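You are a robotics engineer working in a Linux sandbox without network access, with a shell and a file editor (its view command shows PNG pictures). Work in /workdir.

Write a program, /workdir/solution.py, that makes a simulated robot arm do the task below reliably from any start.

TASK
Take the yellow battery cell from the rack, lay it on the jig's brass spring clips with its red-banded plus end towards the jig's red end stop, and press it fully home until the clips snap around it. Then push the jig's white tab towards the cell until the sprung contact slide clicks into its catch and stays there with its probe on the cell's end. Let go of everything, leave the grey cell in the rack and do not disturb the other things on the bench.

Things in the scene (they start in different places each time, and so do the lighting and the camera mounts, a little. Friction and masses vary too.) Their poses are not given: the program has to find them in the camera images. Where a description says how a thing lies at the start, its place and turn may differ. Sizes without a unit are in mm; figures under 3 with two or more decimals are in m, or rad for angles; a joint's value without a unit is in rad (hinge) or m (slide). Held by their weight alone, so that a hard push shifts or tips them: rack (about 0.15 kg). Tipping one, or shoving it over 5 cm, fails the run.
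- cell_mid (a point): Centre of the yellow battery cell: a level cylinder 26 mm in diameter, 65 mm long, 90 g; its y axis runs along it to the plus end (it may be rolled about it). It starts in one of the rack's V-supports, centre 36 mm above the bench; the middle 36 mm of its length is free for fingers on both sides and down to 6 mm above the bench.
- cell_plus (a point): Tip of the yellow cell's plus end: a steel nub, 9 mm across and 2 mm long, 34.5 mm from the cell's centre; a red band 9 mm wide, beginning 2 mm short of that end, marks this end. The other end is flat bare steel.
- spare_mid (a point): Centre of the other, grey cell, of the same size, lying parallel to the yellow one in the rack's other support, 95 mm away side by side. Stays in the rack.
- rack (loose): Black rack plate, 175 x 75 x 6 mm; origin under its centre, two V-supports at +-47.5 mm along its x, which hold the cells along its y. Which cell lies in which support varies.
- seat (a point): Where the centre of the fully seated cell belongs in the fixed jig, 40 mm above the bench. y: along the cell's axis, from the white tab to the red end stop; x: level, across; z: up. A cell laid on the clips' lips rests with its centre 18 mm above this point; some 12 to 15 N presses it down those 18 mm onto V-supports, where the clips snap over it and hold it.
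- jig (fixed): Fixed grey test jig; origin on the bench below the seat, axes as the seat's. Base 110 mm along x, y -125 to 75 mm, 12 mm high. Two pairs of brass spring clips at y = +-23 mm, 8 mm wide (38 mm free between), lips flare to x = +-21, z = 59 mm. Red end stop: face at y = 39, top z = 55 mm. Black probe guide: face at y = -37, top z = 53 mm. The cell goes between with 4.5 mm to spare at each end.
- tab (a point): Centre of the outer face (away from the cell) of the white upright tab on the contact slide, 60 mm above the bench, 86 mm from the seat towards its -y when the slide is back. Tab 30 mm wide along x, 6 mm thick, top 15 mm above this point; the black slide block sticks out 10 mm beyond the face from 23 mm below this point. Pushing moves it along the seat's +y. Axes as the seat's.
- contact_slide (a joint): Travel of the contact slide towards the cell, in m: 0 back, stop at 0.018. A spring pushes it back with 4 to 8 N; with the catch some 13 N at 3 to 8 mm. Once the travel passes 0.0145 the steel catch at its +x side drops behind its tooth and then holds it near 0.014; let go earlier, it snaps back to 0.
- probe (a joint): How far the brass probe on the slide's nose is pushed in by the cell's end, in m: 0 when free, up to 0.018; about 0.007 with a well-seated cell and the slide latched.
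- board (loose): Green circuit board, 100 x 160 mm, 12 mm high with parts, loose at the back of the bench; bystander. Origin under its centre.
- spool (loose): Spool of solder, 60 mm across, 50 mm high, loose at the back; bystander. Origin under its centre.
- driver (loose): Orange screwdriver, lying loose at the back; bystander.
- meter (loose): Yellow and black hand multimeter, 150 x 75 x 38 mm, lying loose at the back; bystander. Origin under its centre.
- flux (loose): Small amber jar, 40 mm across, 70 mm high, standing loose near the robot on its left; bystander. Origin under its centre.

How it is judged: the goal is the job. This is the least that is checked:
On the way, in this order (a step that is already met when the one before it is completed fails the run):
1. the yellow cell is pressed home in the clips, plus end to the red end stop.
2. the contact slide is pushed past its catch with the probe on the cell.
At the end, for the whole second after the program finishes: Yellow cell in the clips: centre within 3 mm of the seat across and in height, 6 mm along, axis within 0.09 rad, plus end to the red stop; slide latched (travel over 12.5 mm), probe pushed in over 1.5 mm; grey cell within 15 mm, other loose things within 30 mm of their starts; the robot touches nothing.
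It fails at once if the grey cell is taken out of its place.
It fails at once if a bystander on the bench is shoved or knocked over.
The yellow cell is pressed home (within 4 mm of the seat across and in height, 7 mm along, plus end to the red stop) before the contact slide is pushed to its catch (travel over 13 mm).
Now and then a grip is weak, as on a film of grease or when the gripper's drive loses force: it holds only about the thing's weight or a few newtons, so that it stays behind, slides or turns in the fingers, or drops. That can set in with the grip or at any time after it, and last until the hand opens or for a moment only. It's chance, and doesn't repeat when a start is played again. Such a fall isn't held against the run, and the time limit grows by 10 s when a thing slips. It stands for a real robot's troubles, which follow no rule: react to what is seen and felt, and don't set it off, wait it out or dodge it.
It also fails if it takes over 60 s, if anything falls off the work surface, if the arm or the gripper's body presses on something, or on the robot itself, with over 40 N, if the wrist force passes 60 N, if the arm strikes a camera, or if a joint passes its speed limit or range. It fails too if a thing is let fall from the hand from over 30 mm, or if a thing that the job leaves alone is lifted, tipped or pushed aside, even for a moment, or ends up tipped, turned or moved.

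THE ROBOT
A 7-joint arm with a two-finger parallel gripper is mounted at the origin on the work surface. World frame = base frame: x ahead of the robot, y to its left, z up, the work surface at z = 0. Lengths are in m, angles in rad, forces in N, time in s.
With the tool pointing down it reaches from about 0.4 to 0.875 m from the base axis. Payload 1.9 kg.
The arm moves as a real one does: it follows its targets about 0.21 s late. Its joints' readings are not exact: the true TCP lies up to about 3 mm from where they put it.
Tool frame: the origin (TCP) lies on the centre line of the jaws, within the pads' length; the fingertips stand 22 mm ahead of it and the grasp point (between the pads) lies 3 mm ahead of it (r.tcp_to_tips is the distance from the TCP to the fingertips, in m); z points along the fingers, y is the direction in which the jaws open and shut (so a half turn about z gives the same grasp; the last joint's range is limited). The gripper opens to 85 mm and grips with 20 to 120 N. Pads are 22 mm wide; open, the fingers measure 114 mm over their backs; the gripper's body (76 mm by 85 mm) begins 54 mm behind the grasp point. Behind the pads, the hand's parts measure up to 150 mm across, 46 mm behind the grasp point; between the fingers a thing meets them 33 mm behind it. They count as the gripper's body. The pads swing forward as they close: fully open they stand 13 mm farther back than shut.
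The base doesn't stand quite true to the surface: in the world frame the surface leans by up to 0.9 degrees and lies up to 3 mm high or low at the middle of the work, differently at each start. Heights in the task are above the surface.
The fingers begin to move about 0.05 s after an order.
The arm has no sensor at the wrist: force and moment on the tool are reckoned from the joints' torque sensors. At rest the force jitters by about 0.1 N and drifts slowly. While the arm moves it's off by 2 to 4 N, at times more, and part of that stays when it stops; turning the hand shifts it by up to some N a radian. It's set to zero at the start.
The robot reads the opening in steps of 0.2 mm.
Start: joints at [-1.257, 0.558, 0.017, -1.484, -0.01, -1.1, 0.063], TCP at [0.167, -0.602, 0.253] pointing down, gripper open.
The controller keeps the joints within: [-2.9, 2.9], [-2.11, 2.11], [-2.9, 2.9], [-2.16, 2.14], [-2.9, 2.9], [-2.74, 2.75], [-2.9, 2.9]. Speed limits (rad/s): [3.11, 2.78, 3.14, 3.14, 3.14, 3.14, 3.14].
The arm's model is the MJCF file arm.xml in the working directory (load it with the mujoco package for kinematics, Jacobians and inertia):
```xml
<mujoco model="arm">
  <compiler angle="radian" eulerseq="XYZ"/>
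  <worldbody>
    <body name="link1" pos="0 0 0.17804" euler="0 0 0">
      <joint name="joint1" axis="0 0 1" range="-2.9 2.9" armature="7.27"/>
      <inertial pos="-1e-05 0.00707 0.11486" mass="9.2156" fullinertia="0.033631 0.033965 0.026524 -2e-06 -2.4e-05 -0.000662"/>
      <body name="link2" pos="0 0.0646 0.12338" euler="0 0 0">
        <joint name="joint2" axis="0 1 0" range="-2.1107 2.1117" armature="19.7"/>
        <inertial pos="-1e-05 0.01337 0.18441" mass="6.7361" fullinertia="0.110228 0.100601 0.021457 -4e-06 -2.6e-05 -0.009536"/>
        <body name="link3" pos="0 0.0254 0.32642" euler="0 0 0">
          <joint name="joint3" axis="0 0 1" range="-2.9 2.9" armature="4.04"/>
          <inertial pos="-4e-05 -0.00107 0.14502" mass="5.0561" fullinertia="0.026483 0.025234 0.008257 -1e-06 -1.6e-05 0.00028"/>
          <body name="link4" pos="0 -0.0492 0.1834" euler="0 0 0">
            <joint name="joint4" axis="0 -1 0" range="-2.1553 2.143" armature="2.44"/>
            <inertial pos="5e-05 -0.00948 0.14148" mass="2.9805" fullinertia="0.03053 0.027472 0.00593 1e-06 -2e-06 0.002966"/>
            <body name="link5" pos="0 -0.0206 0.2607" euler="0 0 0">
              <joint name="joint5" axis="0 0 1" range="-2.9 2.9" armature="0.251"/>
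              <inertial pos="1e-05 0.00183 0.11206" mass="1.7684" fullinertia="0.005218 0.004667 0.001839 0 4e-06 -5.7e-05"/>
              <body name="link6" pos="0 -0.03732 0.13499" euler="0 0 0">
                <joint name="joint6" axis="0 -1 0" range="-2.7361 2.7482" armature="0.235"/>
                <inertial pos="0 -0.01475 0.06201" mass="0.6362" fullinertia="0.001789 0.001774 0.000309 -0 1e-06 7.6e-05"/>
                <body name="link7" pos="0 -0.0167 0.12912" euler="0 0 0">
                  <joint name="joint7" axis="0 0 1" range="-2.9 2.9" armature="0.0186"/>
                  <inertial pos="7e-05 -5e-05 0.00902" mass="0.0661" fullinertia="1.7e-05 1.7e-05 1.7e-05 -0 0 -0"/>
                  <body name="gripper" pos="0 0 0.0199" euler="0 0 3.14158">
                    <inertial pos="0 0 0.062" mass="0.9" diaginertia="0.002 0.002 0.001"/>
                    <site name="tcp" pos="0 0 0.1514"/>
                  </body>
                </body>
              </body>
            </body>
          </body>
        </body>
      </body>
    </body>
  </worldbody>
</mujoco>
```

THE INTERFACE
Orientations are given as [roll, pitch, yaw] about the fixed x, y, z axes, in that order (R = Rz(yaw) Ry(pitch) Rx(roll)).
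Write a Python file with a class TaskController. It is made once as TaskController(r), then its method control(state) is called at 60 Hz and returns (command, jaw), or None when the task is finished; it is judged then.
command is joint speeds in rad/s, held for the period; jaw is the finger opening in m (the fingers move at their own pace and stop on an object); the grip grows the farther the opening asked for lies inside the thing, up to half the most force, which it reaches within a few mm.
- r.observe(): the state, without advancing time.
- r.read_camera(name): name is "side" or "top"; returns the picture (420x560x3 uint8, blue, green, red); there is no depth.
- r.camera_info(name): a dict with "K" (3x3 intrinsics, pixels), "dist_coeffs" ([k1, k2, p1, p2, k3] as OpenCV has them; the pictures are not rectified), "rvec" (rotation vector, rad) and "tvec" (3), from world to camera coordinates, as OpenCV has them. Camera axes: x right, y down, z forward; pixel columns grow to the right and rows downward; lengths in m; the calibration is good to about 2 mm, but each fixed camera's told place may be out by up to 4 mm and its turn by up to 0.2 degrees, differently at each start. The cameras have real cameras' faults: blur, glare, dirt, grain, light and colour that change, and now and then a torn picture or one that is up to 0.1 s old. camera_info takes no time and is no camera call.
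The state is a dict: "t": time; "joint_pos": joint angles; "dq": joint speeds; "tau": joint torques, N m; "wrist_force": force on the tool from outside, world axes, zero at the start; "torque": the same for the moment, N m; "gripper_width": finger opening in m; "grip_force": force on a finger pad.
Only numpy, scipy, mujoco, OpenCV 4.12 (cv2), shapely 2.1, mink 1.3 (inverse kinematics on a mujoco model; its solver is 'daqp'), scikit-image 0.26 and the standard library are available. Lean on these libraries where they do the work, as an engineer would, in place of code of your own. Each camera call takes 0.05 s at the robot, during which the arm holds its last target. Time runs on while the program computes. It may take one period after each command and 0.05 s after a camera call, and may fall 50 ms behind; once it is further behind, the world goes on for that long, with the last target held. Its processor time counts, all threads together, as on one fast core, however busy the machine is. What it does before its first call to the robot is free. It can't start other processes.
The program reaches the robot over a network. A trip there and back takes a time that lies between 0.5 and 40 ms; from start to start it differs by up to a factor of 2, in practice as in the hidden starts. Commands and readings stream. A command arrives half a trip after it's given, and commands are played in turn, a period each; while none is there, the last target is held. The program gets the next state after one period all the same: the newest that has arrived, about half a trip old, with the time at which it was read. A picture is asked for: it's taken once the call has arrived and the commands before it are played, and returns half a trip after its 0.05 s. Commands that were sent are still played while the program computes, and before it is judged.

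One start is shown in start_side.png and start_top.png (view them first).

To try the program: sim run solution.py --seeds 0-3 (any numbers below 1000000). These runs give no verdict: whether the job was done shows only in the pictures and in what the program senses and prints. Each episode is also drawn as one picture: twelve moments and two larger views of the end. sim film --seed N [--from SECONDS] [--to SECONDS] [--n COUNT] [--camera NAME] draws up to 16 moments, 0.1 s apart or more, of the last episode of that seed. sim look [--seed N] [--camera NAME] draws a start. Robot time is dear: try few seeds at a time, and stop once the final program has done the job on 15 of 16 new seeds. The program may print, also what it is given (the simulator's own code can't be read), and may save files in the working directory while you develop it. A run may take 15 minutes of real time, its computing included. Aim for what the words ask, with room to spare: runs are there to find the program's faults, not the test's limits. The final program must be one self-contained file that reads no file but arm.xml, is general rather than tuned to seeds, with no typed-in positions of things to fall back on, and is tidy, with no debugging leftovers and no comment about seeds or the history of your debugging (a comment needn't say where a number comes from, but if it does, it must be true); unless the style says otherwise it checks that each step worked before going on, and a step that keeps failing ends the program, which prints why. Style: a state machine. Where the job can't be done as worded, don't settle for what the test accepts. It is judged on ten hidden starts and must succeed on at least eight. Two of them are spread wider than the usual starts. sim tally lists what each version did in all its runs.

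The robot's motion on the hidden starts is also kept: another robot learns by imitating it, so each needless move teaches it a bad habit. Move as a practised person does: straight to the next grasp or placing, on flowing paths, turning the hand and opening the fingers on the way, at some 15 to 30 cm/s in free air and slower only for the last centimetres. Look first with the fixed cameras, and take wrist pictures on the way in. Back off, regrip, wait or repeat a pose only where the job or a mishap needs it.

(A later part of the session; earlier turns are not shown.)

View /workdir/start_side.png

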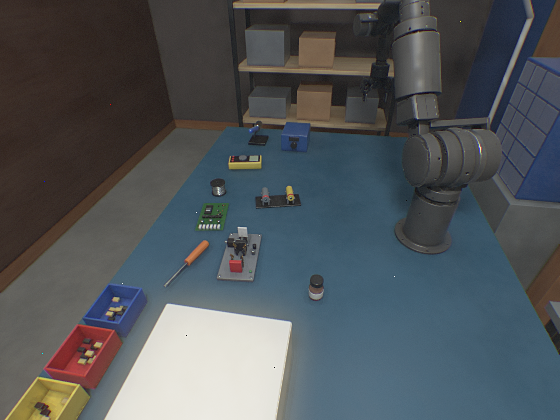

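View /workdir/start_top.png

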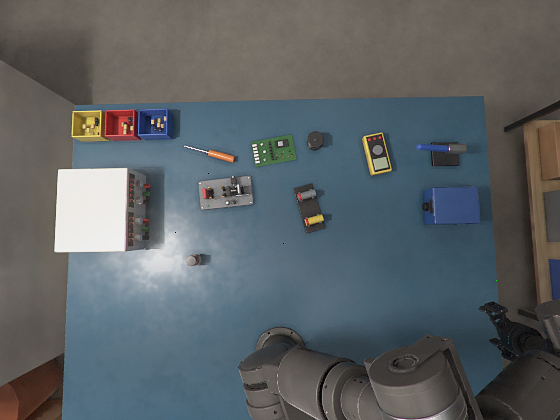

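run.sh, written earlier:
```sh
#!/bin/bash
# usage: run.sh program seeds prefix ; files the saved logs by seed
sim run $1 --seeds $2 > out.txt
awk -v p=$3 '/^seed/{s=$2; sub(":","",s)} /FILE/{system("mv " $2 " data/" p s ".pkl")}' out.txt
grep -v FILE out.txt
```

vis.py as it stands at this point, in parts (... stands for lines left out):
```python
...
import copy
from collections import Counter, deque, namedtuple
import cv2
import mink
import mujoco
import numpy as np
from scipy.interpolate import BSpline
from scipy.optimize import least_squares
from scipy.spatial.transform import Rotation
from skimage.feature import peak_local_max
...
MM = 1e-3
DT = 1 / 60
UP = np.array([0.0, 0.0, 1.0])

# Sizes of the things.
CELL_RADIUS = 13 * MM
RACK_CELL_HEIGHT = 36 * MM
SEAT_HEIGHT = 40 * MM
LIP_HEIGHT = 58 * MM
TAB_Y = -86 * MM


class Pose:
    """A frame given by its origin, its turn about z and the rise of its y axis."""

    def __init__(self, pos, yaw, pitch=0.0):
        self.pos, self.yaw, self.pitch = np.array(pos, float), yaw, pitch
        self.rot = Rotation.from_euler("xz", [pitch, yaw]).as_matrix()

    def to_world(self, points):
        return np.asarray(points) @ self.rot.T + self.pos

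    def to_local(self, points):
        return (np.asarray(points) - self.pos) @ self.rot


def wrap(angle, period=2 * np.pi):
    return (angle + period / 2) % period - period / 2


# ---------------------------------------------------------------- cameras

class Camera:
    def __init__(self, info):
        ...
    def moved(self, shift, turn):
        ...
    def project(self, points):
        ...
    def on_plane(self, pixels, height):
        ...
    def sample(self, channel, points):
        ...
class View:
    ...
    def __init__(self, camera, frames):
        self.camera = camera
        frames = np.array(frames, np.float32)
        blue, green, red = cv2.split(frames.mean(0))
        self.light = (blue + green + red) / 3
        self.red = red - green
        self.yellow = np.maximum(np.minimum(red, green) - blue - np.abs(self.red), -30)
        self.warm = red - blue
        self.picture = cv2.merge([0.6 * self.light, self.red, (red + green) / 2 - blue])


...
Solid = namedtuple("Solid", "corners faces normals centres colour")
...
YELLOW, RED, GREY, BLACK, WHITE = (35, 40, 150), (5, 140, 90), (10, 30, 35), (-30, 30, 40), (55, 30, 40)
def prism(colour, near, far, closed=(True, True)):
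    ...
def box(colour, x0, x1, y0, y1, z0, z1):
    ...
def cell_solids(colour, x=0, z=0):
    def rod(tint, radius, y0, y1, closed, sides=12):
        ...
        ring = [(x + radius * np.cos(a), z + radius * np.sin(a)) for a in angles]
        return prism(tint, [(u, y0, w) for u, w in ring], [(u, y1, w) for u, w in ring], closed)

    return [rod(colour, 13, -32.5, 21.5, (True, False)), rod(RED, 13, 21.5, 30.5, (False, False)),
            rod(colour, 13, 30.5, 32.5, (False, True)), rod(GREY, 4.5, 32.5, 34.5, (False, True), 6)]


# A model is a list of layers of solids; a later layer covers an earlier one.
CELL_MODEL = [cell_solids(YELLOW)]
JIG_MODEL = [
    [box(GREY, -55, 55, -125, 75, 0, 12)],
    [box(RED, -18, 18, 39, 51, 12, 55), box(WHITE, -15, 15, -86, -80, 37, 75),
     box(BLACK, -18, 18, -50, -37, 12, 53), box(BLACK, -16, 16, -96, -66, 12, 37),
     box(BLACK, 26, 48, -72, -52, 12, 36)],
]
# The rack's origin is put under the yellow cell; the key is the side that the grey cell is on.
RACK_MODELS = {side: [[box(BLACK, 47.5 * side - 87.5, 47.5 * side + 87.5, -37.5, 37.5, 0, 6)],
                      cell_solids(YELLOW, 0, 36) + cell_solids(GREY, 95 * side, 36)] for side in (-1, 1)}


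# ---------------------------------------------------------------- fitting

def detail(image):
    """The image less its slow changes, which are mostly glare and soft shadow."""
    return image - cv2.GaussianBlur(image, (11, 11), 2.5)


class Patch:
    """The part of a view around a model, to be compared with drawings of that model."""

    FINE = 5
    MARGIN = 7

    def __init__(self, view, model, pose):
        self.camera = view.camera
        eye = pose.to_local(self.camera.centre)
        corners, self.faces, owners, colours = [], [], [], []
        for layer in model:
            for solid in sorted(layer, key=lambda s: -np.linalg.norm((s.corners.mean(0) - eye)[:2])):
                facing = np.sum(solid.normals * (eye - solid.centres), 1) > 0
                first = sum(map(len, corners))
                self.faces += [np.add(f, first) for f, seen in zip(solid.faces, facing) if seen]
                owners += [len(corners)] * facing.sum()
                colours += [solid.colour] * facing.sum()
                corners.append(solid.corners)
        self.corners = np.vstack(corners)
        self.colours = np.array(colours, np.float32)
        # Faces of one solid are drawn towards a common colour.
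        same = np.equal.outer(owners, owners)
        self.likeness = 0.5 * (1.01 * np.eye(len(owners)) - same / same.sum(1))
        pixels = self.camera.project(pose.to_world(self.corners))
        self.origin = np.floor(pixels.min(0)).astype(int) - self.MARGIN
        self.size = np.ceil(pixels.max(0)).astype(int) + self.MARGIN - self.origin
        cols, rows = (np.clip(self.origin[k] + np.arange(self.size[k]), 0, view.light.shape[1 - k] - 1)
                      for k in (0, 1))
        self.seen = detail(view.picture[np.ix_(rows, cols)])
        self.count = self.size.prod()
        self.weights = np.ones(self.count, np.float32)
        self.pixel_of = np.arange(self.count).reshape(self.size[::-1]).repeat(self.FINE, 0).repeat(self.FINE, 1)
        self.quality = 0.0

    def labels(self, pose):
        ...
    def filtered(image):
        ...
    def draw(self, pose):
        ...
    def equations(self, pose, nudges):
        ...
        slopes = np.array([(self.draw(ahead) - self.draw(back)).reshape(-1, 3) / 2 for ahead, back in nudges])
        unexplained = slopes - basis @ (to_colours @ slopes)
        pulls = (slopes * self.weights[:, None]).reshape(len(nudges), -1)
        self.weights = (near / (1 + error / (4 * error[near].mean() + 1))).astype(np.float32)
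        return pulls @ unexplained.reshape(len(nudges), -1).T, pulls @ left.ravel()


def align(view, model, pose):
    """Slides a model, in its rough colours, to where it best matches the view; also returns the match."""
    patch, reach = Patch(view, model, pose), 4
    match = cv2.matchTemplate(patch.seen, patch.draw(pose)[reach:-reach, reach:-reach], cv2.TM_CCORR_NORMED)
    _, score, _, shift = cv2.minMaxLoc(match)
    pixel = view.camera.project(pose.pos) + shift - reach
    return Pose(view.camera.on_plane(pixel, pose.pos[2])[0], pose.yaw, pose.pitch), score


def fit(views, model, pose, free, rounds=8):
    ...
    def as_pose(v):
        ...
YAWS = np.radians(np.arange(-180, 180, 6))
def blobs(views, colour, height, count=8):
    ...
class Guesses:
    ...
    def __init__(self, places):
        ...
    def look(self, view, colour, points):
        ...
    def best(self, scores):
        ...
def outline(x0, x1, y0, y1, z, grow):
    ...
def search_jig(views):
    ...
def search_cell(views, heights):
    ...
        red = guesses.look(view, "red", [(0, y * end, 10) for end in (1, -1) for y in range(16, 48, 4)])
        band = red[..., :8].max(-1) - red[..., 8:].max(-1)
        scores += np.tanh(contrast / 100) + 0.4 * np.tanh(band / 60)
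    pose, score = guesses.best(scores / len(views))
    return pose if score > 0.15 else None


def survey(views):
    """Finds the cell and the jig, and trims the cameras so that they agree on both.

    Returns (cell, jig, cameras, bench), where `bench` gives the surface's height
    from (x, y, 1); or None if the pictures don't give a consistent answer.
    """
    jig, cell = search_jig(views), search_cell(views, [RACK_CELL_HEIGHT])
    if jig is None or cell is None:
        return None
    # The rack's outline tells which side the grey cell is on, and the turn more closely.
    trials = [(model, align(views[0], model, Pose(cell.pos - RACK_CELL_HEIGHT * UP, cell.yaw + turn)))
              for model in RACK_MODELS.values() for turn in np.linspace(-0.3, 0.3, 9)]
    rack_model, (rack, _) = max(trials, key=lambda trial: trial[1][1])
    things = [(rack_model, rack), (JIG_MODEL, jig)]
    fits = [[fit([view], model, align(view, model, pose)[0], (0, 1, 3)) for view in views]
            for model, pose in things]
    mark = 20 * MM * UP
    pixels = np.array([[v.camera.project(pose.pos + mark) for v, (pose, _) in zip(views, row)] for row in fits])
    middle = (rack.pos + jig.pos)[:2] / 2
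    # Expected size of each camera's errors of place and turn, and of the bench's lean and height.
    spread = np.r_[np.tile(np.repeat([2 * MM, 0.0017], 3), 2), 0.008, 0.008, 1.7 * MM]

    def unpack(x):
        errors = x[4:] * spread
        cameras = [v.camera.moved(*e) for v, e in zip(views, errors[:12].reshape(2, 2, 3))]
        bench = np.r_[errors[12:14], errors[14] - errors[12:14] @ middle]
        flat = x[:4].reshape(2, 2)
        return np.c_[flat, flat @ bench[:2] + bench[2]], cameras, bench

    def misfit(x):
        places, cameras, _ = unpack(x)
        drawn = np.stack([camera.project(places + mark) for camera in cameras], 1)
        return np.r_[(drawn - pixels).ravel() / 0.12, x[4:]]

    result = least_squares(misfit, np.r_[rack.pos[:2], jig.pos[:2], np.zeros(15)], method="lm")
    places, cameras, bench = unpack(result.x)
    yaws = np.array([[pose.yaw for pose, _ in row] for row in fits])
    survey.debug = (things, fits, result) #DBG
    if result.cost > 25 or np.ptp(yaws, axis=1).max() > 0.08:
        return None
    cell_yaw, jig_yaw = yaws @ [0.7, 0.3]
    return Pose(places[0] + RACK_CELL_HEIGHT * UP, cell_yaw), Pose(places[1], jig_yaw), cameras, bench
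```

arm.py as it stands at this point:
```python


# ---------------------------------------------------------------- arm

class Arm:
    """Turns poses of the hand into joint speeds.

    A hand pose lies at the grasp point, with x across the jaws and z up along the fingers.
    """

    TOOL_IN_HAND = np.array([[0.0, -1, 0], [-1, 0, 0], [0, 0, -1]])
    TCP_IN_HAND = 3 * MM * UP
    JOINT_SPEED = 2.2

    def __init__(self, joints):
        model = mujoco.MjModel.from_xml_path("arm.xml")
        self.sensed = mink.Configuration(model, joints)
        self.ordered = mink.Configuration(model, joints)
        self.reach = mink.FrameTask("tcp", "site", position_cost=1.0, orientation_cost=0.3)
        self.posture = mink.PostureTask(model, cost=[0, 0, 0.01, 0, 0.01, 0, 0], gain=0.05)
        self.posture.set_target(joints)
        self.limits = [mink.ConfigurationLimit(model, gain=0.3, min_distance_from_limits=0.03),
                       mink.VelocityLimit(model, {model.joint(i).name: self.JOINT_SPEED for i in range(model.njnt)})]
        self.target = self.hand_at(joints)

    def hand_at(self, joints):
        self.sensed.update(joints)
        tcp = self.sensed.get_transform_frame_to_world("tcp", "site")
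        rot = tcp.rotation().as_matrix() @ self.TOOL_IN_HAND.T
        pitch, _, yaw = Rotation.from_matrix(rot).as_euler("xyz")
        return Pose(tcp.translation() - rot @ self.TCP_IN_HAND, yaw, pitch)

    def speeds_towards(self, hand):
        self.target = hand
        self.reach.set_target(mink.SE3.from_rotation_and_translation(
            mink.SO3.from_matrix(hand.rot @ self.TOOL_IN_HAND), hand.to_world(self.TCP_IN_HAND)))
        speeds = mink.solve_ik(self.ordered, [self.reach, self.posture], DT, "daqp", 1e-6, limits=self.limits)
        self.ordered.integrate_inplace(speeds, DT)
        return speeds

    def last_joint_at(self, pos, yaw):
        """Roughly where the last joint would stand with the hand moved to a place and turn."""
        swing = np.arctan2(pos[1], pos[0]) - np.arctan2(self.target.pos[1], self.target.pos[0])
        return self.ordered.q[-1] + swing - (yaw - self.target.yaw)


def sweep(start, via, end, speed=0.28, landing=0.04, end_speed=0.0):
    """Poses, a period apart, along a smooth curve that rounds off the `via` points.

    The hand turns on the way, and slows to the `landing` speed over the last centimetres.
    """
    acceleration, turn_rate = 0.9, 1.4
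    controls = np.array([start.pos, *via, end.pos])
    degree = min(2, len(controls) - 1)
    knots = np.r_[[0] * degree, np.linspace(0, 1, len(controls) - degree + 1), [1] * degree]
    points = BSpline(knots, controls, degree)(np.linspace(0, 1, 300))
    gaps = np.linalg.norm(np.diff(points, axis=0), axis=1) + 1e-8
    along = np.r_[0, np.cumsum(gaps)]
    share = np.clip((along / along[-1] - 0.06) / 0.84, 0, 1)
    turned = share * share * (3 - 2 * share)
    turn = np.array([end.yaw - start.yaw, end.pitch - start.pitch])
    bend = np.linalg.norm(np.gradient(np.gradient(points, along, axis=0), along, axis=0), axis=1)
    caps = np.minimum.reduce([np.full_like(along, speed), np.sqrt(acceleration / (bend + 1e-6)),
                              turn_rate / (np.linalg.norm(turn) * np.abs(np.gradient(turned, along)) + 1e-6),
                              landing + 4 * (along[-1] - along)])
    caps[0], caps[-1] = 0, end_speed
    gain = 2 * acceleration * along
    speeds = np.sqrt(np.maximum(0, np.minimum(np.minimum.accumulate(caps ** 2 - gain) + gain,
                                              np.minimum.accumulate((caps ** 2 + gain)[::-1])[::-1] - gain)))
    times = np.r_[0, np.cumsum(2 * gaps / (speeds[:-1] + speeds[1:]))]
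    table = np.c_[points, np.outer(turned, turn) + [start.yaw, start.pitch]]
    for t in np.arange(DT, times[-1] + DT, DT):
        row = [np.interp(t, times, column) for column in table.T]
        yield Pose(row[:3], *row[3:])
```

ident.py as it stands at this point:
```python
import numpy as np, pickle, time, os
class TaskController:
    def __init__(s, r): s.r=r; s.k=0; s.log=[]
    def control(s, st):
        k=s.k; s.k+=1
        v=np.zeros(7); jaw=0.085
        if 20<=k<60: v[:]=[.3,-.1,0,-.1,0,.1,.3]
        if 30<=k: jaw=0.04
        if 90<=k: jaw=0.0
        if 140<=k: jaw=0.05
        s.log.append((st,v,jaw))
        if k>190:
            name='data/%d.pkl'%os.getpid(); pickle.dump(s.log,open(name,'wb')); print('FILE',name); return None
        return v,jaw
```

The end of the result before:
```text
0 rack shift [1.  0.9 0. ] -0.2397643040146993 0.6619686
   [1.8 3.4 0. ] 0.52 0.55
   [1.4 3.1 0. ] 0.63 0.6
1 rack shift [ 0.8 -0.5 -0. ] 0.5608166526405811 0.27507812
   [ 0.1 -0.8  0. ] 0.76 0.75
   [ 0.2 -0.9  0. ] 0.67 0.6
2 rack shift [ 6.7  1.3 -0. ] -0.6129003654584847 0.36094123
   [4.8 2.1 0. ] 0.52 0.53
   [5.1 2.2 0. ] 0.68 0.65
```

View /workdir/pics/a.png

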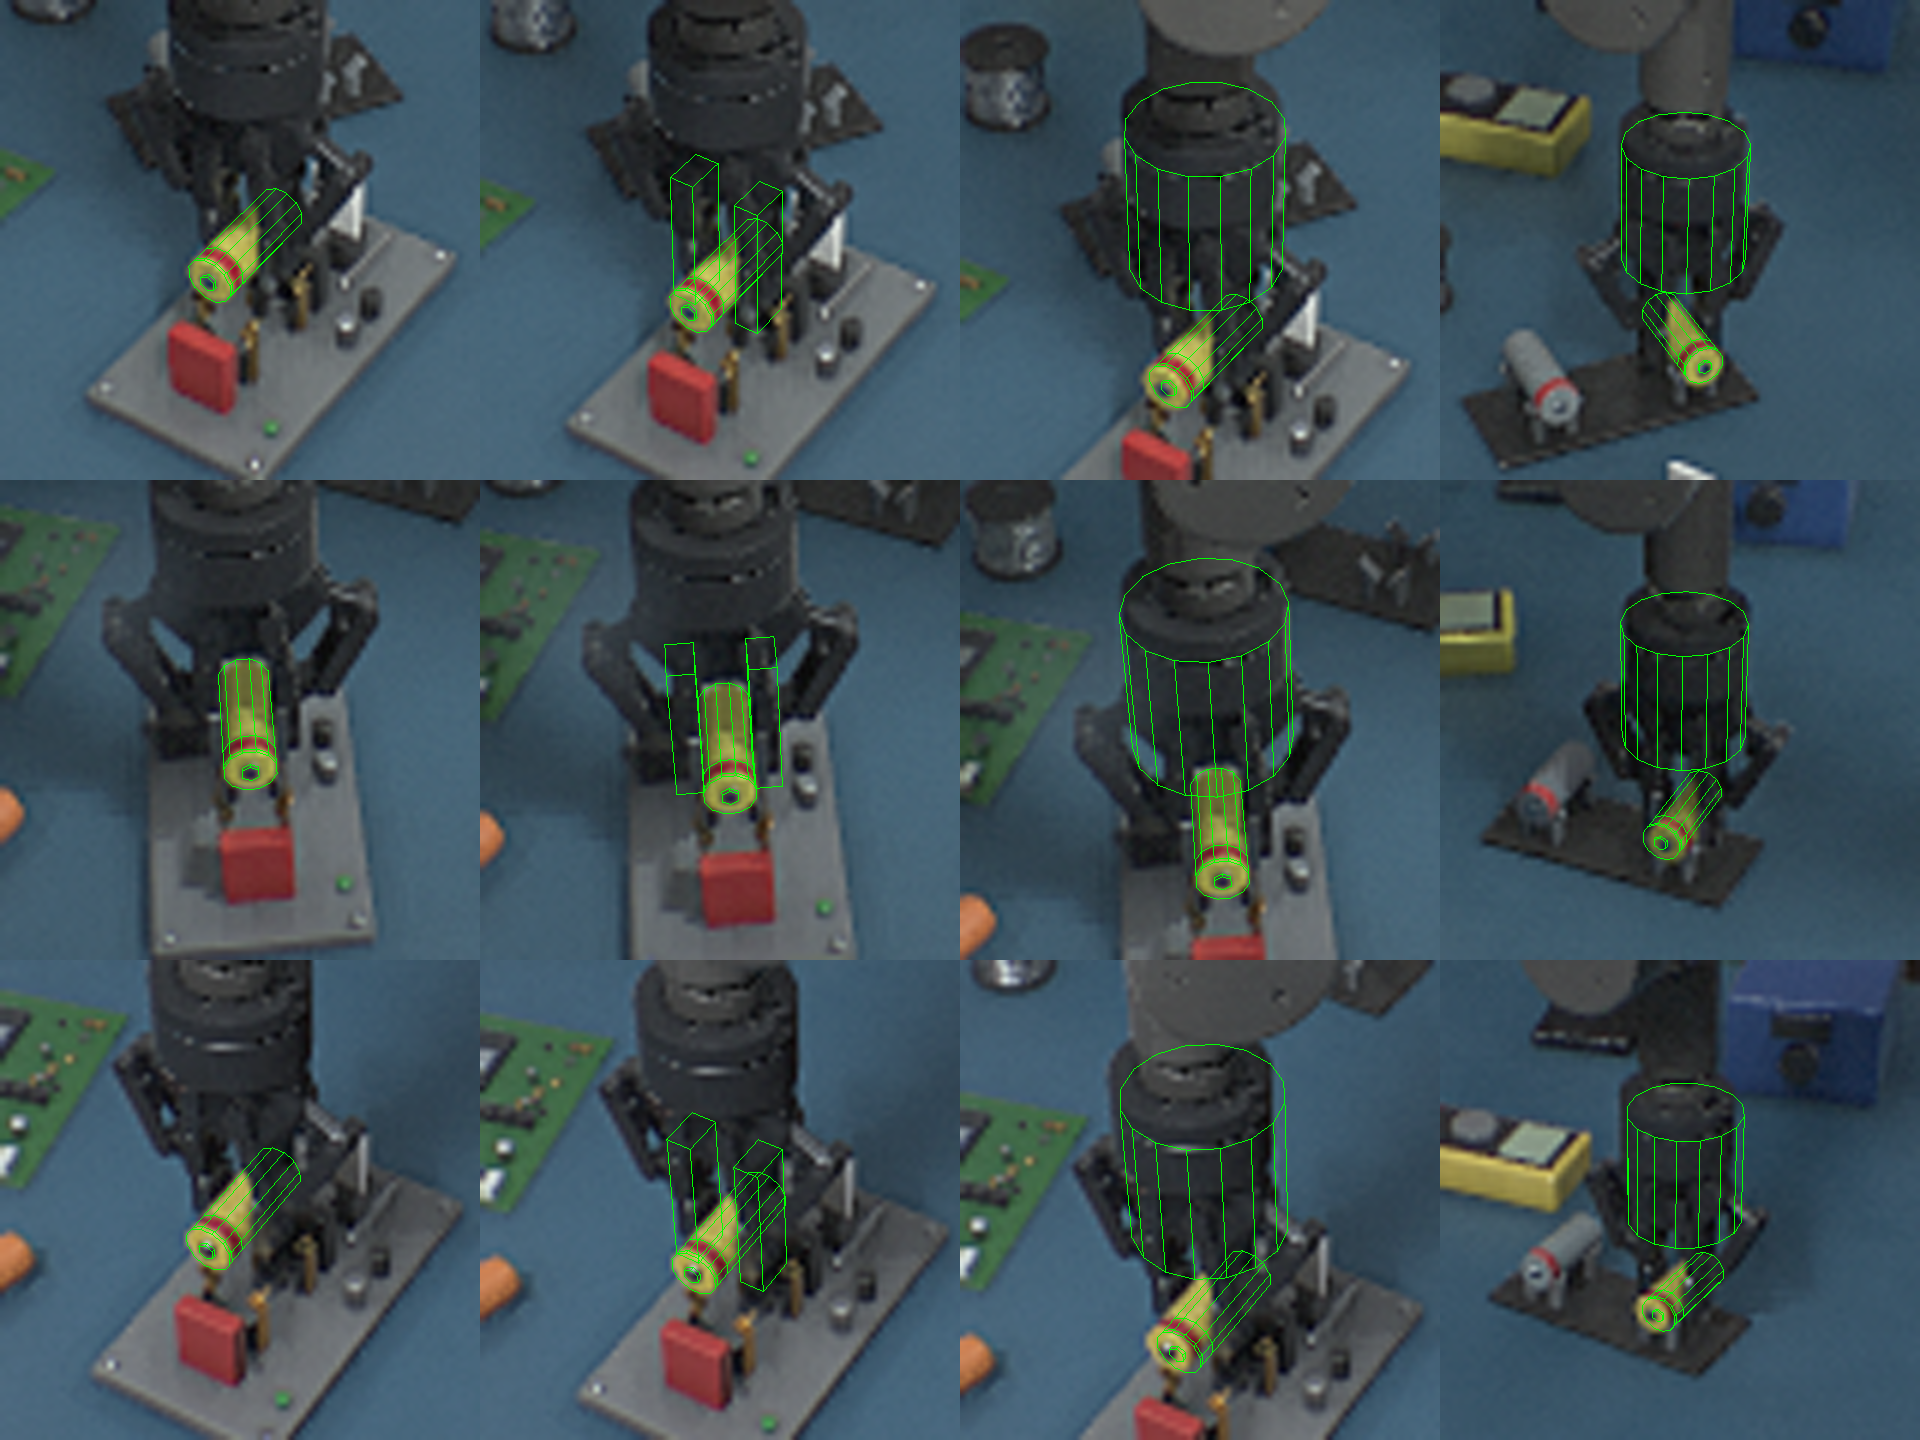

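```bash
cd /workdir; cat > ctl.py <<'E'


# ---------------------------------------------------------------- task

class GiveUp(Exception):
    """The job can't go on; the message says why."""


class TaskController:
    """The state machine.

    A state is a generator that yields the next hand pose each period (None to
    hold) and returns the next state. Without a mishap the order is

        look, reach, grip, carry, press, check_seat, push_tab, check_job.

    A cell that has slipped in the fingers goes through lay and tamp in place of
    press; one that has been lost leads to find_cell and back to reach.
    """

    MOST_TRIES = 4

    def __init__(self, r):
        self.r = r
        self.cameras = {name: Camera(r.camera_info(name)) for name in ("top", "side")}
        self.tip_length = r.tcp_to_tips - Arm.TCP_IN_HAND[2]
        self.arm = Arm()
        self.state = self.hand = self.force = self.home = None
        self.forces = deque(maxlen=12)
        self.jaw = JAW_OPEN
        self.scene = self.cell = None
        self.in_rack = True
        self.offset = np.zeros(3)    # where the cameras see the hand, less where the joints put it
        self.held = np.zeros(3)      # the cell's centre in the hand's frame
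        self.felt_home = self.tamped = False
        self.steps = self.run()

    def control(self, state):
        self.state = state
        self.hand = self.arm.hand_at(state["joint_pos"])
        self.forces.append(state["wrist_force"])
        self.force = np.mean(list(self.forces)[-2:], 0)
        try:
            if np.linalg.norm(self.force) > MOST_FORCE:
                raise GiveUp("the hand ran into something")
            pose = next(self.steps)
        except StopIteration:
            return None
        except GiveUp as reason:
            print(f"Stopped: {reason}.")
            return None
        return self.arm.speeds_towards(pose), self.jaw

    def run(self):
        state, tries = self.look, Counter()
        while state:
            tries[state.__name__] += 1
            if tries[state.__name__] > self.MOST_TRIES:
                raise GiveUp(f"the step '{state.__name__}' was tried {self.MOST_TRIES} times")
            state = yield from state()

    # ---- states

    def look(self):
        self.scene = survey([self.view(name, 3) for name in self.cameras])
        yield None
        if self.scene is None:
            print("The cameras don't show the cell and the jig clearly.")
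            return self.look
        self.cameras = dict(zip(self.cameras, self.scene.cameras))
        self.cell = self.scene.cell
        self.arm.start_from(self.state["joint_pos"])
        self.home = self.arm.target
        return self.reach

    def reach(self):
        """Brings the open fingers down around the cell, sighting the hand on the way."""
        place = self.cell.pos.copy()
        place[2] = max(place[2], self.scene.bench @ [*place[:2], 1] + self.tip_length + 4 * MM)
        yaw = self.arm.choose_grasp(Pose(place, self.cell.yaw), self.scene.jig)
        self.jaw = JAW_REACH if self.in_rack else JAW_NARROW
        start = self.arm.target.pos
        above = place - self.offset + 42 * MM * UP + 6 * MM * outwards(place)
        via = [above + 75 * MM * UP + 6 * MM * outwards(place), above + 20 * MM * UP]
        if np.linalg.norm((above - start)[:2]) < 0.1 and start[2] < via[0][2]:
            via = [np.r_[above[:2], max(start[2], above[2] + 10 * MM)]]
        passing = 0.09 if self.in_rack else 0.03
        yield from sweep(self.arm.target, via, Pose(above, yaw), landing=passing, end_speed=passing)
        view, hand = self.glance()
        self.offset += sight_hand(view, hand.pos + self.offset)
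        goal = Pose(place - self.offset, yaw)
        if self.in_rack:
            yield from sweep(self.arm.target, [goal.pos + 20 * MM * UP], goal, 0.1, start_speed=passing)
            return self.grip
        # A fallen cell may lie against something, so the fingers feel their way down.
        rest = self.rest_force()
        for pose in sweep(self.arm.target, [goal.pos + 30 * MM * UP], goal, 0.018, start_speed=0.018):
            if (self.force - rest)[2] > TOUCH_FORCE:
                yield from self.stop_at(self.hand.pos[2] + 2 * MM)
                break
            yield pose
        return self.grip

    def grip(self):
        yield from self.wait(0.4, lambda: abs(self.hand.pos[2] - self.arm.target.pos[2]) < 10 * MM)
        self.jaw = JAW_GRIP
        if not (yield from self.wait(0.8, lambda: self.holding() and self.state["grip_force"] > FIRM_GRIP)):
            print("The fingers got no firm hold of the cell.")
            return self.find_cell
        self.held = self.hand.to_local(self.cell.pos - self.offset) * [0, 1, 1]
        self.tamped = False
        return self.carry

    def carry(self):
        """Takes the cell to just over the clips and looks at how it sits in the fingers."""
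        jig, start = self.scene.jig, self.arm.target
        over = self.hand_for(LIP_HEIGHT + 22 * MM)
        out = outwards(over.pos)
        height = self.hand_for(CARRY_HEIGHT).pos[2]
        via = [np.r_[start.pos[:2], height], np.r_[over.pos[:2], height] + 12 * MM * out,
               over.pos + 12 * MM * UP + 4 * MM * out]
        for pose in sweep(start, via, Pose(over.pos + 2 * MM * out, over.yaw), landing=0.025):
            if not self.holding():
                break
            yield pose
        yield from self.wait(0.1, lambda: not self.holding())
        shift = None
        if self.holding():
            view, hand = self.glance()
            shift = sight_held_cell(view, Pose(hand.to_world(self.held) + self.offset, hand.yaw))
        if not self.holding():
            print("The cell slipped out of the fingers.")
            return self.find_cell
        if shift is not None:
            self.offset += shift[0] * jig.rot[:, 0]
            self.held += shift * [0, 1, 1]
        if shift is None or abs(shift[2]) > 4 * MM or not self.in_rack:
            print("The cell may sit askew in the fingers: laying it down before pressing.")
            return self.lay
        return self.press

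    def press(self):
        """Presses the held cell through the clips and lets go."""
        self.felt_home = yield from self.push_down()
        yield from self.let_go()
        return self.check_seat

    def lay(self):
        """Lowers the held cell until it touches the clips and lets go."""
        rest, goal = self.rest_force(), self.hand_for(LIP_HEIGHT - 12 * MM)
        for pose in sweep(self.arm.target, [goal.pos + 28 * MM * UP], goal, 0.02):
            if (self.force - rest)[2] > TOUCH_FORCE or not self.holding():
                break
            yield pose
        self.felt_home = False
        yield from self.let_go()
        return self.check_seat

    def check_seat(self):
        seen = cell_in_clips(self.view("side"), self.scene.jig)
        yield None
        if self.felt_home and (seen == "seated" or (seen == "proud" and self.tamped)):
            return self.push_tab
        print("The cell isn't home yet.")
        return self.find_cell if seen == "absent" or self.tamped else self.tamp

    def tamp(self):
        """Presses a cell that lies on the clips home with the shut fingertips."""
        self.held = -(self.tip_length + CELL_RADIUS) * UP
        over = self.hand_for(LIP_HEIGHT + 14 * MM)
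        yield from sweep(self.arm.target, [], over, landing=0.1)
        yield from self.wait(0.5, lambda: self.hand.pos[2] > over.pos[2] - 8 * MM)
        self.jaw = 0.0
        yield from self.wait(0.6, lambda: self.state["gripper_width"] < 20 * MM)
        self.felt_home = yield from self.push_down()
        self.tamped = True
        yield from self.stop_at(self.hand.pos[2])
        yield from sweep(self.arm.target, [], self.hand_for(LIP_HEIGHT + 10 * MM), landing=0.1)
        yield from self.wait(0.2)
        return self.check_seat

    def push_tab(self):
        """Hops over the tab, shutting the fingers, and pushes it with the side of the pads."""
        jig, start = self.scene.jig, self.arm.target
        forward, yaw = jig.rot[:, 1], self.arm.nearest_turn(jig)
        touch_y = TAB_Y - PAD_WIDTH / 2
        low, high = 50 * MM + self.tip_length, TAB_TOP + 17 * MM + self.tip_length
        x, y, z = jig.to_local(start.pos + self.offset)
        path = [(x, y, max(high, z + MM)), (0, touch_y + 25 * MM, high)] if y > touch_y or z > high else []
        path += [(0, touch_y - 19 * MM, high), (0, touch_y - 19 * MM, low), (0, touch_y - 8 * MM, low)]
        *via, behind = jig.to_world(path) - self.offset
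        for pose in sweep(start, via, Pose(behind, yaw), landing=PUSH_SPEED, end_speed=PUSH_SPEED):
            if jig.to_local(self.hand.pos)[2] - self.tip_length > LIP_HEIGHT:
                self.jaw = 0.0
            yield pose
        rest, touched = self.rest_force(), self.hand.pos
        while jig.to_local(self.arm.target.pos + self.offset)[1] < touch_y + SLIDE_STROKE + 14 * MM:
            push = (rest - self.force) @ forward
            if push < 2.5:
                touched = self.hand.pos
            travel = (self.hand.pos - touched) @ forward
            if travel > SLIDE_STROKE - 0.7 * MM or push > (16 if travel > 11 * MM else 25):
                break
            near_stop = (self.arm.target.pos - touched) @ forward > SLIDE_STROKE - MM
            yield Pose(self.arm.target.pos + (CREEP_SPEED if near_stop else PUSH_SPEED) * DT * forward, yaw)
        back = self.arm.target.pos - 22 * MM * forward
        yield from sweep(self.arm.target, [back + 10 * MM * forward, back], Pose(back + 40 * MM * UP, yaw), landing=0.1)
        yield from self.wait(0.15)
        return self.check_job

    def check_job(self):
        view = self.view("side", 3)
        yield None
        if not slide_is_forward(view, self.scene.jig):
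            print("The slide didn't stay in its catch.")
            return self.push_tab
        if cell_in_clips(view, self.scene.jig) != "seated":
            raise GiveUp("the slide is latched, but the cell no longer looks seated")
        print("Done: the cell is in the clips and the slide is latched.")
        return None

    def find_cell(self):
        """Finds a lost cell: in the rack if it stayed behind, or else with the arm out of the way."""
        yield from self.arm.brake()
        self.jaw = JAW_NARROW
        yield from self.wait(0.5, lambda: self.state["gripper_width"] > JAW_NARROW - 4 * MM)
        if self.in_rack:
            seen, match = align(self.view("side"), CELL_MODEL, self.cell)
            if match > 0.5 and np.linalg.norm(seen.pos - self.cell.pos) < 5 * MM:
                return self.reach
        self.in_rack = False
        bearing = np.arctan2(self.hand.pos[1], self.hand.pos[0])
        bearing = min(bearing, bearing / 2) - 0.55
        aside = np.r_[0.55 * np.cos(bearing), 0.55 * np.sin(bearing), self.home.pos[2]]
        for place in (aside, self.home.pos):
            start = self.arm.target
            goal = Pose(place, self.arm.nearest_turn(Pose(place, start.yaw)))
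            yield from sweep(start, [np.r_[start.pos[:2], place[2] + MM]], goal, landing=0.2)
            yield from self.wait(0.2)
            before = None
            for _ in range(12):
                cell = locate_cell([self.view(name, 3) for name in self.cameras], self.scene.bench)
                yield None
                if cell is None and before is None:
                    break
                if cell and before and np.linalg.norm((cell.pos - before.pos)[:2]) < 2 * MM:
                    self.cell = cell
                    error = np.abs(self.scene.jig.to_local(cell.pos) - SEAT_HEIGHT * UP)
                    seated = all(error < MM * np.array([4, 7, 4])) and abs(wrap(cell.yaw - self.scene.jig.yaw)) < 0.2
                    return self.push_tab if seated else self.reach
                before = cell
        raise GiveUp("the cell was lost and isn't to be seen lying still")

    # ---- shared moves and senses

    def push_down(self):
        """Drives the cell through the clips; tells whether it came to a stop at the seat's height."""
        rest, seat = self.rest_force(), self.hand_for(SEAT_HEIGHT)
        entry = self.hand_for(LIP_HEIGHT + 8 * MM)
        across = self.scene.jig.rot[:, 0]
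        yield from sweep(self.arm.target, [], entry, 0.05, landing=PRESS_SPEED, end_speed=PRESS_SPEED)
        peak, snapped = 0.0, False
        while self.arm.target.pos[2] > seat.pos[2] - 8 * MM:
            force, left = self.force - rest, self.hand.pos[2] - seat.pos[2]
            peak = max(peak, force[2])
            snapped = snapped or (peak > 7 and force[2] < 2)
            expects_clips = not snapped and 4 * MM < left < LIP_HEIGHT - SEAT_HEIGHT + 5 * MM
            if force[2] > (JAM_FORCE if expects_clips else TOUCH_FORCE):
                return snapped and left < 6 * MM or left < 4 * MM
            near_seat = self.arm.target.pos[2] < seat.pos[2] + 2 * MM
            side = force @ across
            give = np.clip(MM * (side - np.clip(side, -3, 3)), -4 * MM, 4 * MM)
            velocity = give * across - (CREEP_SPEED if near_seat else PRESS_SPEED) * UP
            yield Pose(self.arm.target.pos + velocity * DT, seat.yaw)
        return False

    def let_go(self):
        self.jaw = JAW_RELEASE
        yield from self.stop_at(self.hand.pos[2])
        yield from self.wait(0.5, lambda: self.state["gripper_width"] > 2 * CELL_RADIUS + 5 * MM)

    def stop_at(self, height):
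        """Takes back the lead that the target has on the descending hand."""
        start = self.arm.target
        for z in np.linspace(start.pos[2], height, 4)[1:]:
            yield Pose([*start.pos[:2], z], start.yaw)

    def wait(self, seconds, done=lambda: False):
        until = self.state["t"] + seconds
        while not done() and self.state["t"] < until:
            yield None
        return done()

    def hand_for(self, height):
        """The hand pose that puts the cell's centre over the seat at a height above the bench."""
        jig = self.scene.jig
        return Pose(jig.to_world(height * UP - self.held) - self.offset, self.arm.nearest_turn(jig))

    def holding(self):
        return abs(self.state["gripper_width"] - 2 * CELL_RADIUS) < 6 * MM

    def rest_force(self):
        return np.mean(self.forces, 0)

    def view(self, name, frames=1):
        return View(self.cameras[name], [self.r.read_camera(name) for _ in range(frames)])

    def glance(self):
        """A side view, and the hand's pose when it was taken."""
        view = self.view("side")
        joints = (self.state["joint_pos"] + self.r.observe()["joint_pos"]) / 2
        return view, self.arm.hand_at(joints)
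E
python - <<'E'
s=open('vis.py').read()+open('arm.py').read()+open('ctl.py').read()
def rep(a,b):
    global s
    assert s.count(a)==1,a
    s=s.replace(a,b)
def between(a,b,new):
    global s
    i=s.index(a);j=s.index(b,i);s=s[:i]+new+s[j:]
rep("TAB_Y = -86 * MM\n",'''TAB_Y = -86 * MM
TAB_TOP = 75 * MM
SLIDE_STROKE = 18 * MM
PAD_WIDTH = 22 * MM
BODY_RADIUS = 38 * MM

# Finger openings, heights, speeds (m/s) and forces (N) of the job.
JAW_OPEN, JAW_REACH, JAW_NARROW, JAW_RELEASE, JAW_GRIP = 85 * MM, 60 * MM, 46 * MM, 40 * MM, 12 * MM
CARRY_HEIGHT = 130 * MM
PRESS_SPEED, PUSH_SPEED, CREEP_SPEED = 0.024, 0.03, 0.01
TOUCH_FORCE, JAM_FORCE, MOST_FORCE, FIRM_GRIP = 7, 21, 55, 25
''')
rep('''        frames = np.array(frames, np.float32)
        blue, green, red = cv2.split(frames.mean(0))
''','''        frame = np.median(frames, 0) if len(frames) > 1 else frames[0]
        blue, green, red = cv2.split(frame.astype(np.float32))
''')
between("# A model is a list","# The rack's origin",'''def jig_model(travel=0, cell=None):
    """The jig with its slide pushed in by `travel` mm, and with the cell if its pose in the jig is given."""
    parts = [box(RED, -18, 18, 39, 51, 12, 55), box(BLACK, -18, 18, -50, -37, 12, 53),
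             box(BLACK, 26, 48, -72, -52, 12, 36), box(WHITE, -15, 15, travel - 86, travel - 80, 37, 75)]
    if cell:
        parts += [s._replace(corners=cell.to_world(s.corners), centres=cell.to_world(s.centres),
                             normals=s.normals @ cell.rot.T) for s in cell_solids(YELLOW)]
    return [[box(GREY, -55, 55, -125, 75, 0, 12)], [box(BLACK, -16, 16, travel - 96, travel - 66, 12, 37)], parts]


# A model is a list of layers of solids; a later layer covers an earlier one.
CELL_MODEL = [cell_solids(YELLOW)]
JIG_MODEL = jig_model()
SEATED = Pose(SEAT_HEIGHT * UP, 0)
SLIDE_MODELS = [jig_model(travel, SEATED) for travel in (0, 14)]
CLIP_MODELS = [("absent", JIG_MODEL), ("seated", SLIDE_MODELS[0]), ("proud", jig_model(0, Pose(LIP_HEIGHT * UP, 0))),
               *(("proud", jig_model(0, Pose(50 * MM * UP, 0, pitch))) for pitch in (-0.38, 0.38))]
# The cell between two fingers; the key is the side of the finger that is nearer the camera.
HELD_MODELS = {side: [[box(BLACK, -13 * side, -26 * side, -11, 11, -19, 40)], cell_solids(YELLOW),
                      [box(BLACK, 13 * side, 26 * side, -11, 11, -19, 40)]] for side in (-1, 1)}
''')
rep('''def align(view, model, pose):''','''def align(view, model, pose, reach=4):''')
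rep('''    patch, reach = Patch(view, model, pose), 4
''','''    patch = Patch(view, model, pose, margin=reach + 3)
''')
rep("    FINE = 5\n    MARGIN = 7\n","    FINE = 5\n")
rep("def __init__(self, view, model, pose):","def __init__(self, view, model, pose, margin=7):")
s=s.replace("self.MARGIN","margin")
rep("def survey(views):",'''Scene = namedtuple("Scene", "cell jig cameras bench")


def survey(views):''')
rep('''    Returns (cell, jig, cameras, bench), where `bench` gives the surface's height
    from (x, y, 1); or None if the pictures don't give a consistent answer.''','''    Returns a Scene, whose `bench` gives the surface's height from (x, y, 1),
    or None if the pictures don't give a consistent answer.''')
rep("    survey.debug = (things, fits, result) #DBG\n","")
rep('''    return Pose(places[0] + RACK_CELL_HEIGHT * UP, cell_yaw), Pose(places[1], jig_yaw), cameras, bench
''','''    return Scene(Pose(places[0] + RACK_CELL_HEIGHT * UP, cell_yaw), Pose(places[1], jig_yaw), cameras, bench)


def locate_cell(views, bench):
    """Full pose of the cell wherever it has come to lie, or None."""
    rough = search_cell(views, MM * np.array([14, 30, 45, 60]))
    if rough is None:
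        return None
    top, side = views
    turns = np.add.outer([0, np.pi], np.linspace(-0.3, 0.3, 5)).ravel()
    pose, match = max((align(top, CELL_MODEL, Pose(rough.pos, rough.yaw + turn)) for turn in turns),
                      key=lambda trial: trial[1] + align(side, CELL_MODEL, trial[0])[1])
    if match < 0.4:
        return None
    pixels = np.r_[top.camera.project(pose.pos), side.camera.project(align(side, CELL_MODEL, pose)[0].pos)]
    place = least_squares(lambda p: np.r_[top.camera.project(p), side.camera.project(p)] - pixels, pose.pos).x
    pose, _ = fit(views, CELL_MODEL, Pose(place, pose.yaw), range(5))
    return pose if 0 < pose.pos[2] - bench @ [*pose.pos[:2], 1] < 0.1 else None


# ---------------------------------------------------------------- checking

def sight_hand(view, pos):
    """How far the hand is from `pos` across the line of sight, by the two sides of its round body."""
    across = np.cross(pos - view.camera.centre, UP)
    across /= np.linalg.norm(across)
    shifts = np.arange(-11, 11.1, 0.25) * MM
    axis = pos + np.outer(np.arange(96, 134, 3) * MM, UP)
    strength = 0
    for side in (-1, 1):
        inner, outer = (axis[:, None] + np.outer(shifts + side * (BODY_RADIUS + gap), across)
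                        for gap in (-2.5 * MM, 2.5 * MM))
        step = [(view.camera.sample(c, outer) - view.camera.sample(c, inner)).mean(0) for c in cv2.split(view.picture)]
        strength += np.sqrt(np.linalg.norm(step, axis=0))
    best = np.argmax(strength)
    return shifts[best] * across if 0 < best < len(shifts) - 1 else np.zeros(3)


def sight_held_cell(view, expected):
    """How far the held cell is from its expected pose, in that pose's axes; None if it isn't seen."""
    model = HELD_MODELS[1 if expected.to_local(view.camera.centre)[0] > 0 else -1]
    pose, match = align(view, model, expected, reach=7)
    if match < 0.35:
        return None
    pose, _ = fit([view], model, pose, (0, 2), rounds=3)
    origin = view.camera.project(expected.pos)
    moved = view.camera.project(pose.pos) - origin
    slopes = (view.camera.project(expected.to_world(MM * np.eye(3))) - origin).T
    # One view fixes two of three axes. A small shift is shared among them; a large one is a slip downwards.
    for spread in ([3, 1, 1.5], [3, 1, 15]):
        prior = np.diag(np.square(spread))
        shift = prior @ slopes.T @ np.linalg.solve(slopes @ prior @ slopes.T + 0.02 * np.eye(2), moved)
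        if abs(shift[2]) < 3:
            break
    return shift * MM


def cell_in_clips(view, jig):
    """Whether the cell is "seated", lies "proud" on the clips, or is "absent"."""
    return max(CLIP_MODELS, key=lambda case: align(view, case[1], jig, reach=1)[1])[0]


def slide_is_forward(view, jig):
    back, forward = (fit([view], model, jig, (0,), rounds=1)[1] for model in SLIDE_MODELS)
    return forward > back
''')
between("class Arm:","# ---------------------------------------------------------------- task",'''class Arm:
    """Turns poses of the hand into joint speeds.

    A hand pose lies at the grasp point, with x across the jaws and z up along the fingers.
    """

    TCP_IN_HAND = 3 * MM * UP
    JOINT_SPEED = 2.2
    LAST_JOINT_RANGE = 2.75

    def __init__(self):
        model = mujoco.MjModel.from_xml_path("arm.xml")
        self.sensed, self.ordered = mink.Configuration(model), mink.Configuration(model)
        self.reach = mink.FrameTask("tcp", "site", position_cost=1.0, orientation_cost=0.3)
        self.posture = mink.PostureTask(model, cost=[0, 0, 0.01, 0, 0.01, 0, 0], gain=0.05)
        self.limits = [mink.ConfigurationLimit(model, gain=0.3, min_distance_from_limits=0.03),
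                       mink.VelocityLimit(model, {model.joint(i).name: self.JOINT_SPEED for i in range(model.njnt)})]
        self.tool_in_hand = np.array([[0.0, -1, 0], [-1, 0, 0], [0, 0, -1]])
        self.target = None
        self.velocity = np.zeros(3)

    def start_from(self, joints):
        self.ordered.update(joints)
        self.posture.set_target(joints)
        self.target = self.hand_at(joints)

    def hand_at(self, joints):
        self.sensed.update(joints)
        tcp = self.sensed.get_transform_frame_to_world("tcp", "site")
        rot = tcp.rotation().as_matrix() @ self.tool_in_hand.T
        return Pose(tcp.translation() - rot @ self.TCP_IN_HAND, np.arctan2(rot[1, 0], rot[0, 0]))

    def speeds_towards(self, hand):
        """Joint speeds that reach the hand pose in one period; None holds the last one."""
        if hand is None:
            self.velocity = np.zeros(3)
            return np.zeros(7)
        self.velocity, self.target = (hand.pos - self.target.pos) / DT, hand
        self.reach.set_target(mink.SE3.from_rotation_and_translation(
            mink.SO3.from_matrix(hand.rot @ self.tool_in_hand), hand.to_world(self.TCP_IN_HAND)))
        speeds = mink.solve_ik(self.ordered, [self.reach, self.posture], DT, "daqp", 1e-6, limits=self.limits)
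        self.ordered.integrate_inplace(speeds, DT)
        return speeds

    def brake(self):
        """Poses that bring a move to a smooth stop."""
        for velocity in np.linspace(self.velocity, 0, int(np.linalg.norm(self.velocity) / (1.5 * DT)) + 1):
            yield Pose(self.target.pos + velocity * DT, self.target.yaw)

    def turn_cost(self, pos, yaw, from_yaw):
        """The size of a turn of the hand, made far larger if the last joint would run out of range."""
        swing = np.arctan2(pos[1], pos[0]) - np.arctan2(self.target.pos[1], self.target.pos[0])
        last_joint = self.ordered.q[-1] + swing - (yaw - self.target.yaw)
        return abs(yaw - from_yaw) + 60 * max(0, abs(last_joint) - self.LAST_JOINT_RANGE)

    def nearest_turn(self, pose, from_yaw=None):
        """The pose's yaw, give or take whole turns, that the hand reaches most easily."""
        from_yaw = self.target.yaw if from_yaw is None else from_yaw
        options = from_yaw + wrap(pose.yaw - from_yaw) + 2 * np.pi * np.array([-1, 0, 1])
        return min(options, key=lambda yaw: self.turn_cost(pose.pos, yaw, from_yaw))

    def choose_grasp(self, cell, jig):
        """Picks the easier of the two ways to hold the cell, and returns the hand's yaw for it.

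        The hand's frame is turned half round if need be, so that its y is the cell's y.
        """
        def cost(half):
            pick = self.nearest_turn(Pose(cell.pos, cell.yaw + half))
            put = self.nearest_turn(Pose(jig.pos, jig.yaw + half), pick)
            return self.turn_cost(cell.pos, pick, self.target.yaw) + self.turn_cost(jig.pos, put, pick)

        if cost(np.pi) < cost(0):
            self.tool_in_hand = np.diag([-1, -1, 1]) @ self.tool_in_hand
            self.target = Pose(self.target.pos, self.target.yaw + np.pi)
        return self.nearest_turn(cell)


def outwards(pos):
    """The level direction away from the base.

    The elbow sticks for a few mm when it reverses. It folds as the hand comes down,
    so an approach from slightly farther out gets that reversal over with in free air.
    """
    return np.r_[pos[:2], 0] / np.linalg.norm(pos[:2])


def sweep(start, via, end, speed=0.28, landing=0.04, start_speed=0.0, end_speed=0.0):
    """Poses, a period apart, along a smooth curve that rounds off the `via` points.

    The hand turns on the way, and slows to the `landing` speed over the last centimetres.
    """
    acceleration, turn_rate = 0.9, 1.6
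    controls = np.array([start.pos, *via, end.pos])
    degree = min(2, len(controls) - 1)
    knots = np.r_[[0] * degree, np.linspace(0, 1, len(controls) - degree + 1), [1] * degree]
    points = BSpline(knots, controls, degree)(np.linspace(0, 1, 300))
    gaps = np.linalg.norm(np.diff(points, axis=0), axis=1) + 1e-8
    along = np.r_[0, np.cumsum(gaps)]
    share = np.clip((along / along[-1] - 0.08) / 0.8, 0, 1)
    yaws = start.yaw + (end.yaw - start.yaw) * share * share * (3 - 2 * share)
    bend = np.linalg.norm(np.gradient(np.gradient(points, along, axis=0), along, axis=0), axis=1)
    caps = np.minimum.reduce([np.full_like(along, speed), np.sqrt(acceleration / (bend + 1e-6)),
                              turn_rate / (np.abs(np.gradient(yaws, along)) + 1e-6),
                              landing + 4 * (along[-1] - along)])
    caps[0], caps[-1] = start_speed, end_speed
    gain = 2 * acceleration * along
    speeds = np.sqrt(np.maximum(0, np.minimum(np.minimum.accumulate(caps ** 2 - gain) + gain,
                                              np.minimum.accumulate((caps ** 2 + gain)[::-1])[::-1] - gain)))
    times = np.r_[0, np.cumsum(2 * gaps / (speeds[:-1] + speeds[1:]))]
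    for t in np.arange(DT, times[-1] + DT, DT):
        yield Pose([np.interp(t, times, column) for column in points.T], np.interp(t, times, yaws))


''')
rep('''def wrap(angle, period=2 * np.pi):
    return (angle + period / 2) % period - period / 2''','''def wrap(angle):
    return (angle + np.pi) % (2 * np.pi) - np.pi''')
open('solution.py','w').write(s)
E
cat > tail.py <<'E'

# ---- development wrapper
import pickle,os
np.set_printoptions(precision=1,suppress=True,linewidth=200)
def _spy(name,fmt):
    f=globals()[name]
    def g(*a,**k):
        r=f(*a,**k);print('   ',name,fmt(r) if r is not None else None);return r
    globals()[name]=g
_P=lambda p:f'{p.pos*1e3} {np.degrees(p.yaw):.1f} {np.degrees(p.pitch):.0f}'
_spy('sight_hand',lambda r:r*1e3);_spy('sight_held_cell',lambda r:r*1e3);_spy('locate_cell',_P);_spy('survey',lambda r:_P(r.cell)+' | '+_P(r.jig))
class _R:
    def __init__(s,r,o): s.r=r;s.o=o
    def __getattr__(s,k): return getattr(s.r,k)
    def read_camera(s,n):
        im=s.r.read_camera(n);s.o.pics.append((s.o.name(),n,im,s.o.state['t'],s.o.hand.pos,s.o.hand.yaw));return im
_T=TaskController
class TaskController(_T):
    def __init__(s,r):
        s.log=[];s.pics=[];super().__init__(_R(r,s))
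    def name(s):
        import sys
        f=sys._getframe()
        while f.f_back:
            if f.f_back.f_code is _T.run.__code__: return f.f_code.co_name
            f=f.f_back
        g=s.steps.gi_yieldfrom
        return g.__name__ if g else 'end'
    def fault(s,out): return out
    def control(s,st):
        out=super().control(st)
        if s.arm.target is not None:
            j=s.scene.jig;s.log.append((s.name(),st,j.to_local(s.hand.pos+s.offset),j.to_local(s.arm.target.pos+s.offset),st['wrist_force']@j.rot))
        if out is None:
            import itertools
            print('   ',' '.join('%s@%.1f(%.0fN)'%(n,g[0][1]['t'],max(np.linalg.norm(l[4]) for l in g)) for n,g in ((n,list(g)) for n,g in itertools.groupby(s.log,lambda l:l[0]))))
            for k in('press','tamp'):
                p=[l for l in s.log if l[0]==k]
                if p: l=min(p,key=lambda l:l[2][2]-l[4][2]*1e-3);print('   ',k,'bottom',l[2]*1e3,l[4],'held',s.held*1e3)
            name='data/%d.pkl'%os.getpid(); pickle.dump(dict(log=s.log,pics=s.pics,info=[s.r.camera_info(n) for n in('top','side')]),open(name,'wb')); print('FILE',name)
            return None
        return s.fault(out)
E
cat solution.py tail.py > dev.py; ./run.sh dev.py 2-5 b
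```

```text
seed 2: ran (13.58 s, 0.27 s of it while the program computed)
  peaks (forces smoothed over 0.04 s; joint_speed as a share of its limit): {'wrist_N': 16.87, 'joint_speed': 0.31}
  printed:
        survey [ 543.6 -185.8   34. ] -18.3 0 | [526.8 229.9   0.9] -16.3 0
        sight_hand [ 6.1  1.4 -0. ]
        sight_held_cell [ 2.7 -0.1  0.6]
    Done: the cell is in the clips and the slide is latched.
        reach@0.6(3N) grip@3.9(5N) carry@4.2(7N) press@6.8(21N) check_seat@8.6(3N) push_tab@8.7(21N) check_job@12.1(1N) end@12.3(1N)
        press bottom [ 1.5  2.7 42.9] [11.9 -5.3 15.8] held [ 0.  -1.2 -0.9]
seed 3: ran (13.13 s, 0.16 s of it while the program computed)
  peaks (forces smoothed over 0.04 s; joint_speed as a share of its limit): {'wrist_N': 18.94, 'joint_speed': 0.24}
  printed:
        survey [ 586.1 -266.9   36.5] -5.7 0 | [533.   64.2  -1.1] 3.5 0
        sight_hand [-0. -0.  0.]
        sight_held_cell [ 1.   0.2 -0.6]
    Done: the cell is in the clips and the slide is latched.
        reach@0.5(3N) grip@3.7(3N) carry@4.0(10N) press@6.3(23N) check_seat@8.1(1N) push_tab@8.2(20N) check_job@11.7(2N) end@11.8(2N)
        press bottom [-0.2 -0.2 44. ] [-6.3  0.4 22.2] held [ 0.   0.6 -2.3]
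seed 4: ran (26.47 s, 0.66 s of it while the program computed)
  peaks (forces smoothed over 0.04 s; joint_speed as a share of its limit): {'wrist_N': 21.96, 'joint_speed': 0.24}
  printed:
        survey [ 602.6 -217.6   35.8] -2.1 0 | [566.7 104.   -0.7] -16.9 0
        sight_hand [-4.1 -1.1  0. ]
        sight_held_cell None
    The cell may sit askew in the fingers: laying it down before pressing.
    The cell isn't home yet.
        locate_cell [567.3 104.3  57.6] -16.7 0
        locate_cell [567.2 104.3  57.6] -16.8 -0
        sight_hand [ 5.5  1.7 -0. ]
        sight_held_cell None
    The cell may sit askew in the fingers: laying it down before pressing.
    The cell isn't home yet.
    Done: the cell is in the clips and the slide is latched.
        reach@0.6(3N) grip@4.0(2N) carry@4.3(10N) lay@6.5(12N) check_seat@7.6(3N) find_cell@7.7(4N) reach@10.9(4N) grip@15.6(5N) carry@15.8(5N) lay@17.1(10N) check_seat@18.7(2N) tamp@18.8(23N) check_seat@21.6(3N) push_tab@21.7(14N) check_job@24.9(2N) end@25.1(3N)
        tamp bottom [ 1.1  0.4 74. ] [-4.6  0.7 22.9] held [ -0.  -0. -32.]
seed 5: ran (13.06 s, 0.17 s of it while the program computed)
  peaks (forces smoothed over 0.04 s; joint_speed as a share of its limit): {'wrist_N': 16.61, 'joint_speed': 0.32}
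  printed:
        survey [ 386.  -248.1   34.1] -12.5 0 | [513.6 127.5   1.7] -8.8 0
        sight_hand [-1.5 -0.1  0. ]
        sight_held_cell [ 1.8 -0.3  0.8]
    Done: the cell is in the clips and the slide is latched.
        reach@0.5(3N) grip@3.3(4N) carry@3.6(12N) press@6.1(23N) check_seat@7.9(1N) push_tab@8.0(19N) check_job@11.6(2N) end@11.8(0N)
        press bottom [ 0.2  1.2 42.5] [-2.4 -1.4 23.3] held [ 0.  -0.  -0.6]
seed 2 drawn, picture: /workdir/pics/film_24_2.png
seed 3 drawn, picture: /workdir/pics/film_24_3.png
seed 4 drawn, picture: /workdir/pics/film_24_4.png
seed 5 drawn, picture: /workdir/pics/film_24_5.png
4 run
```

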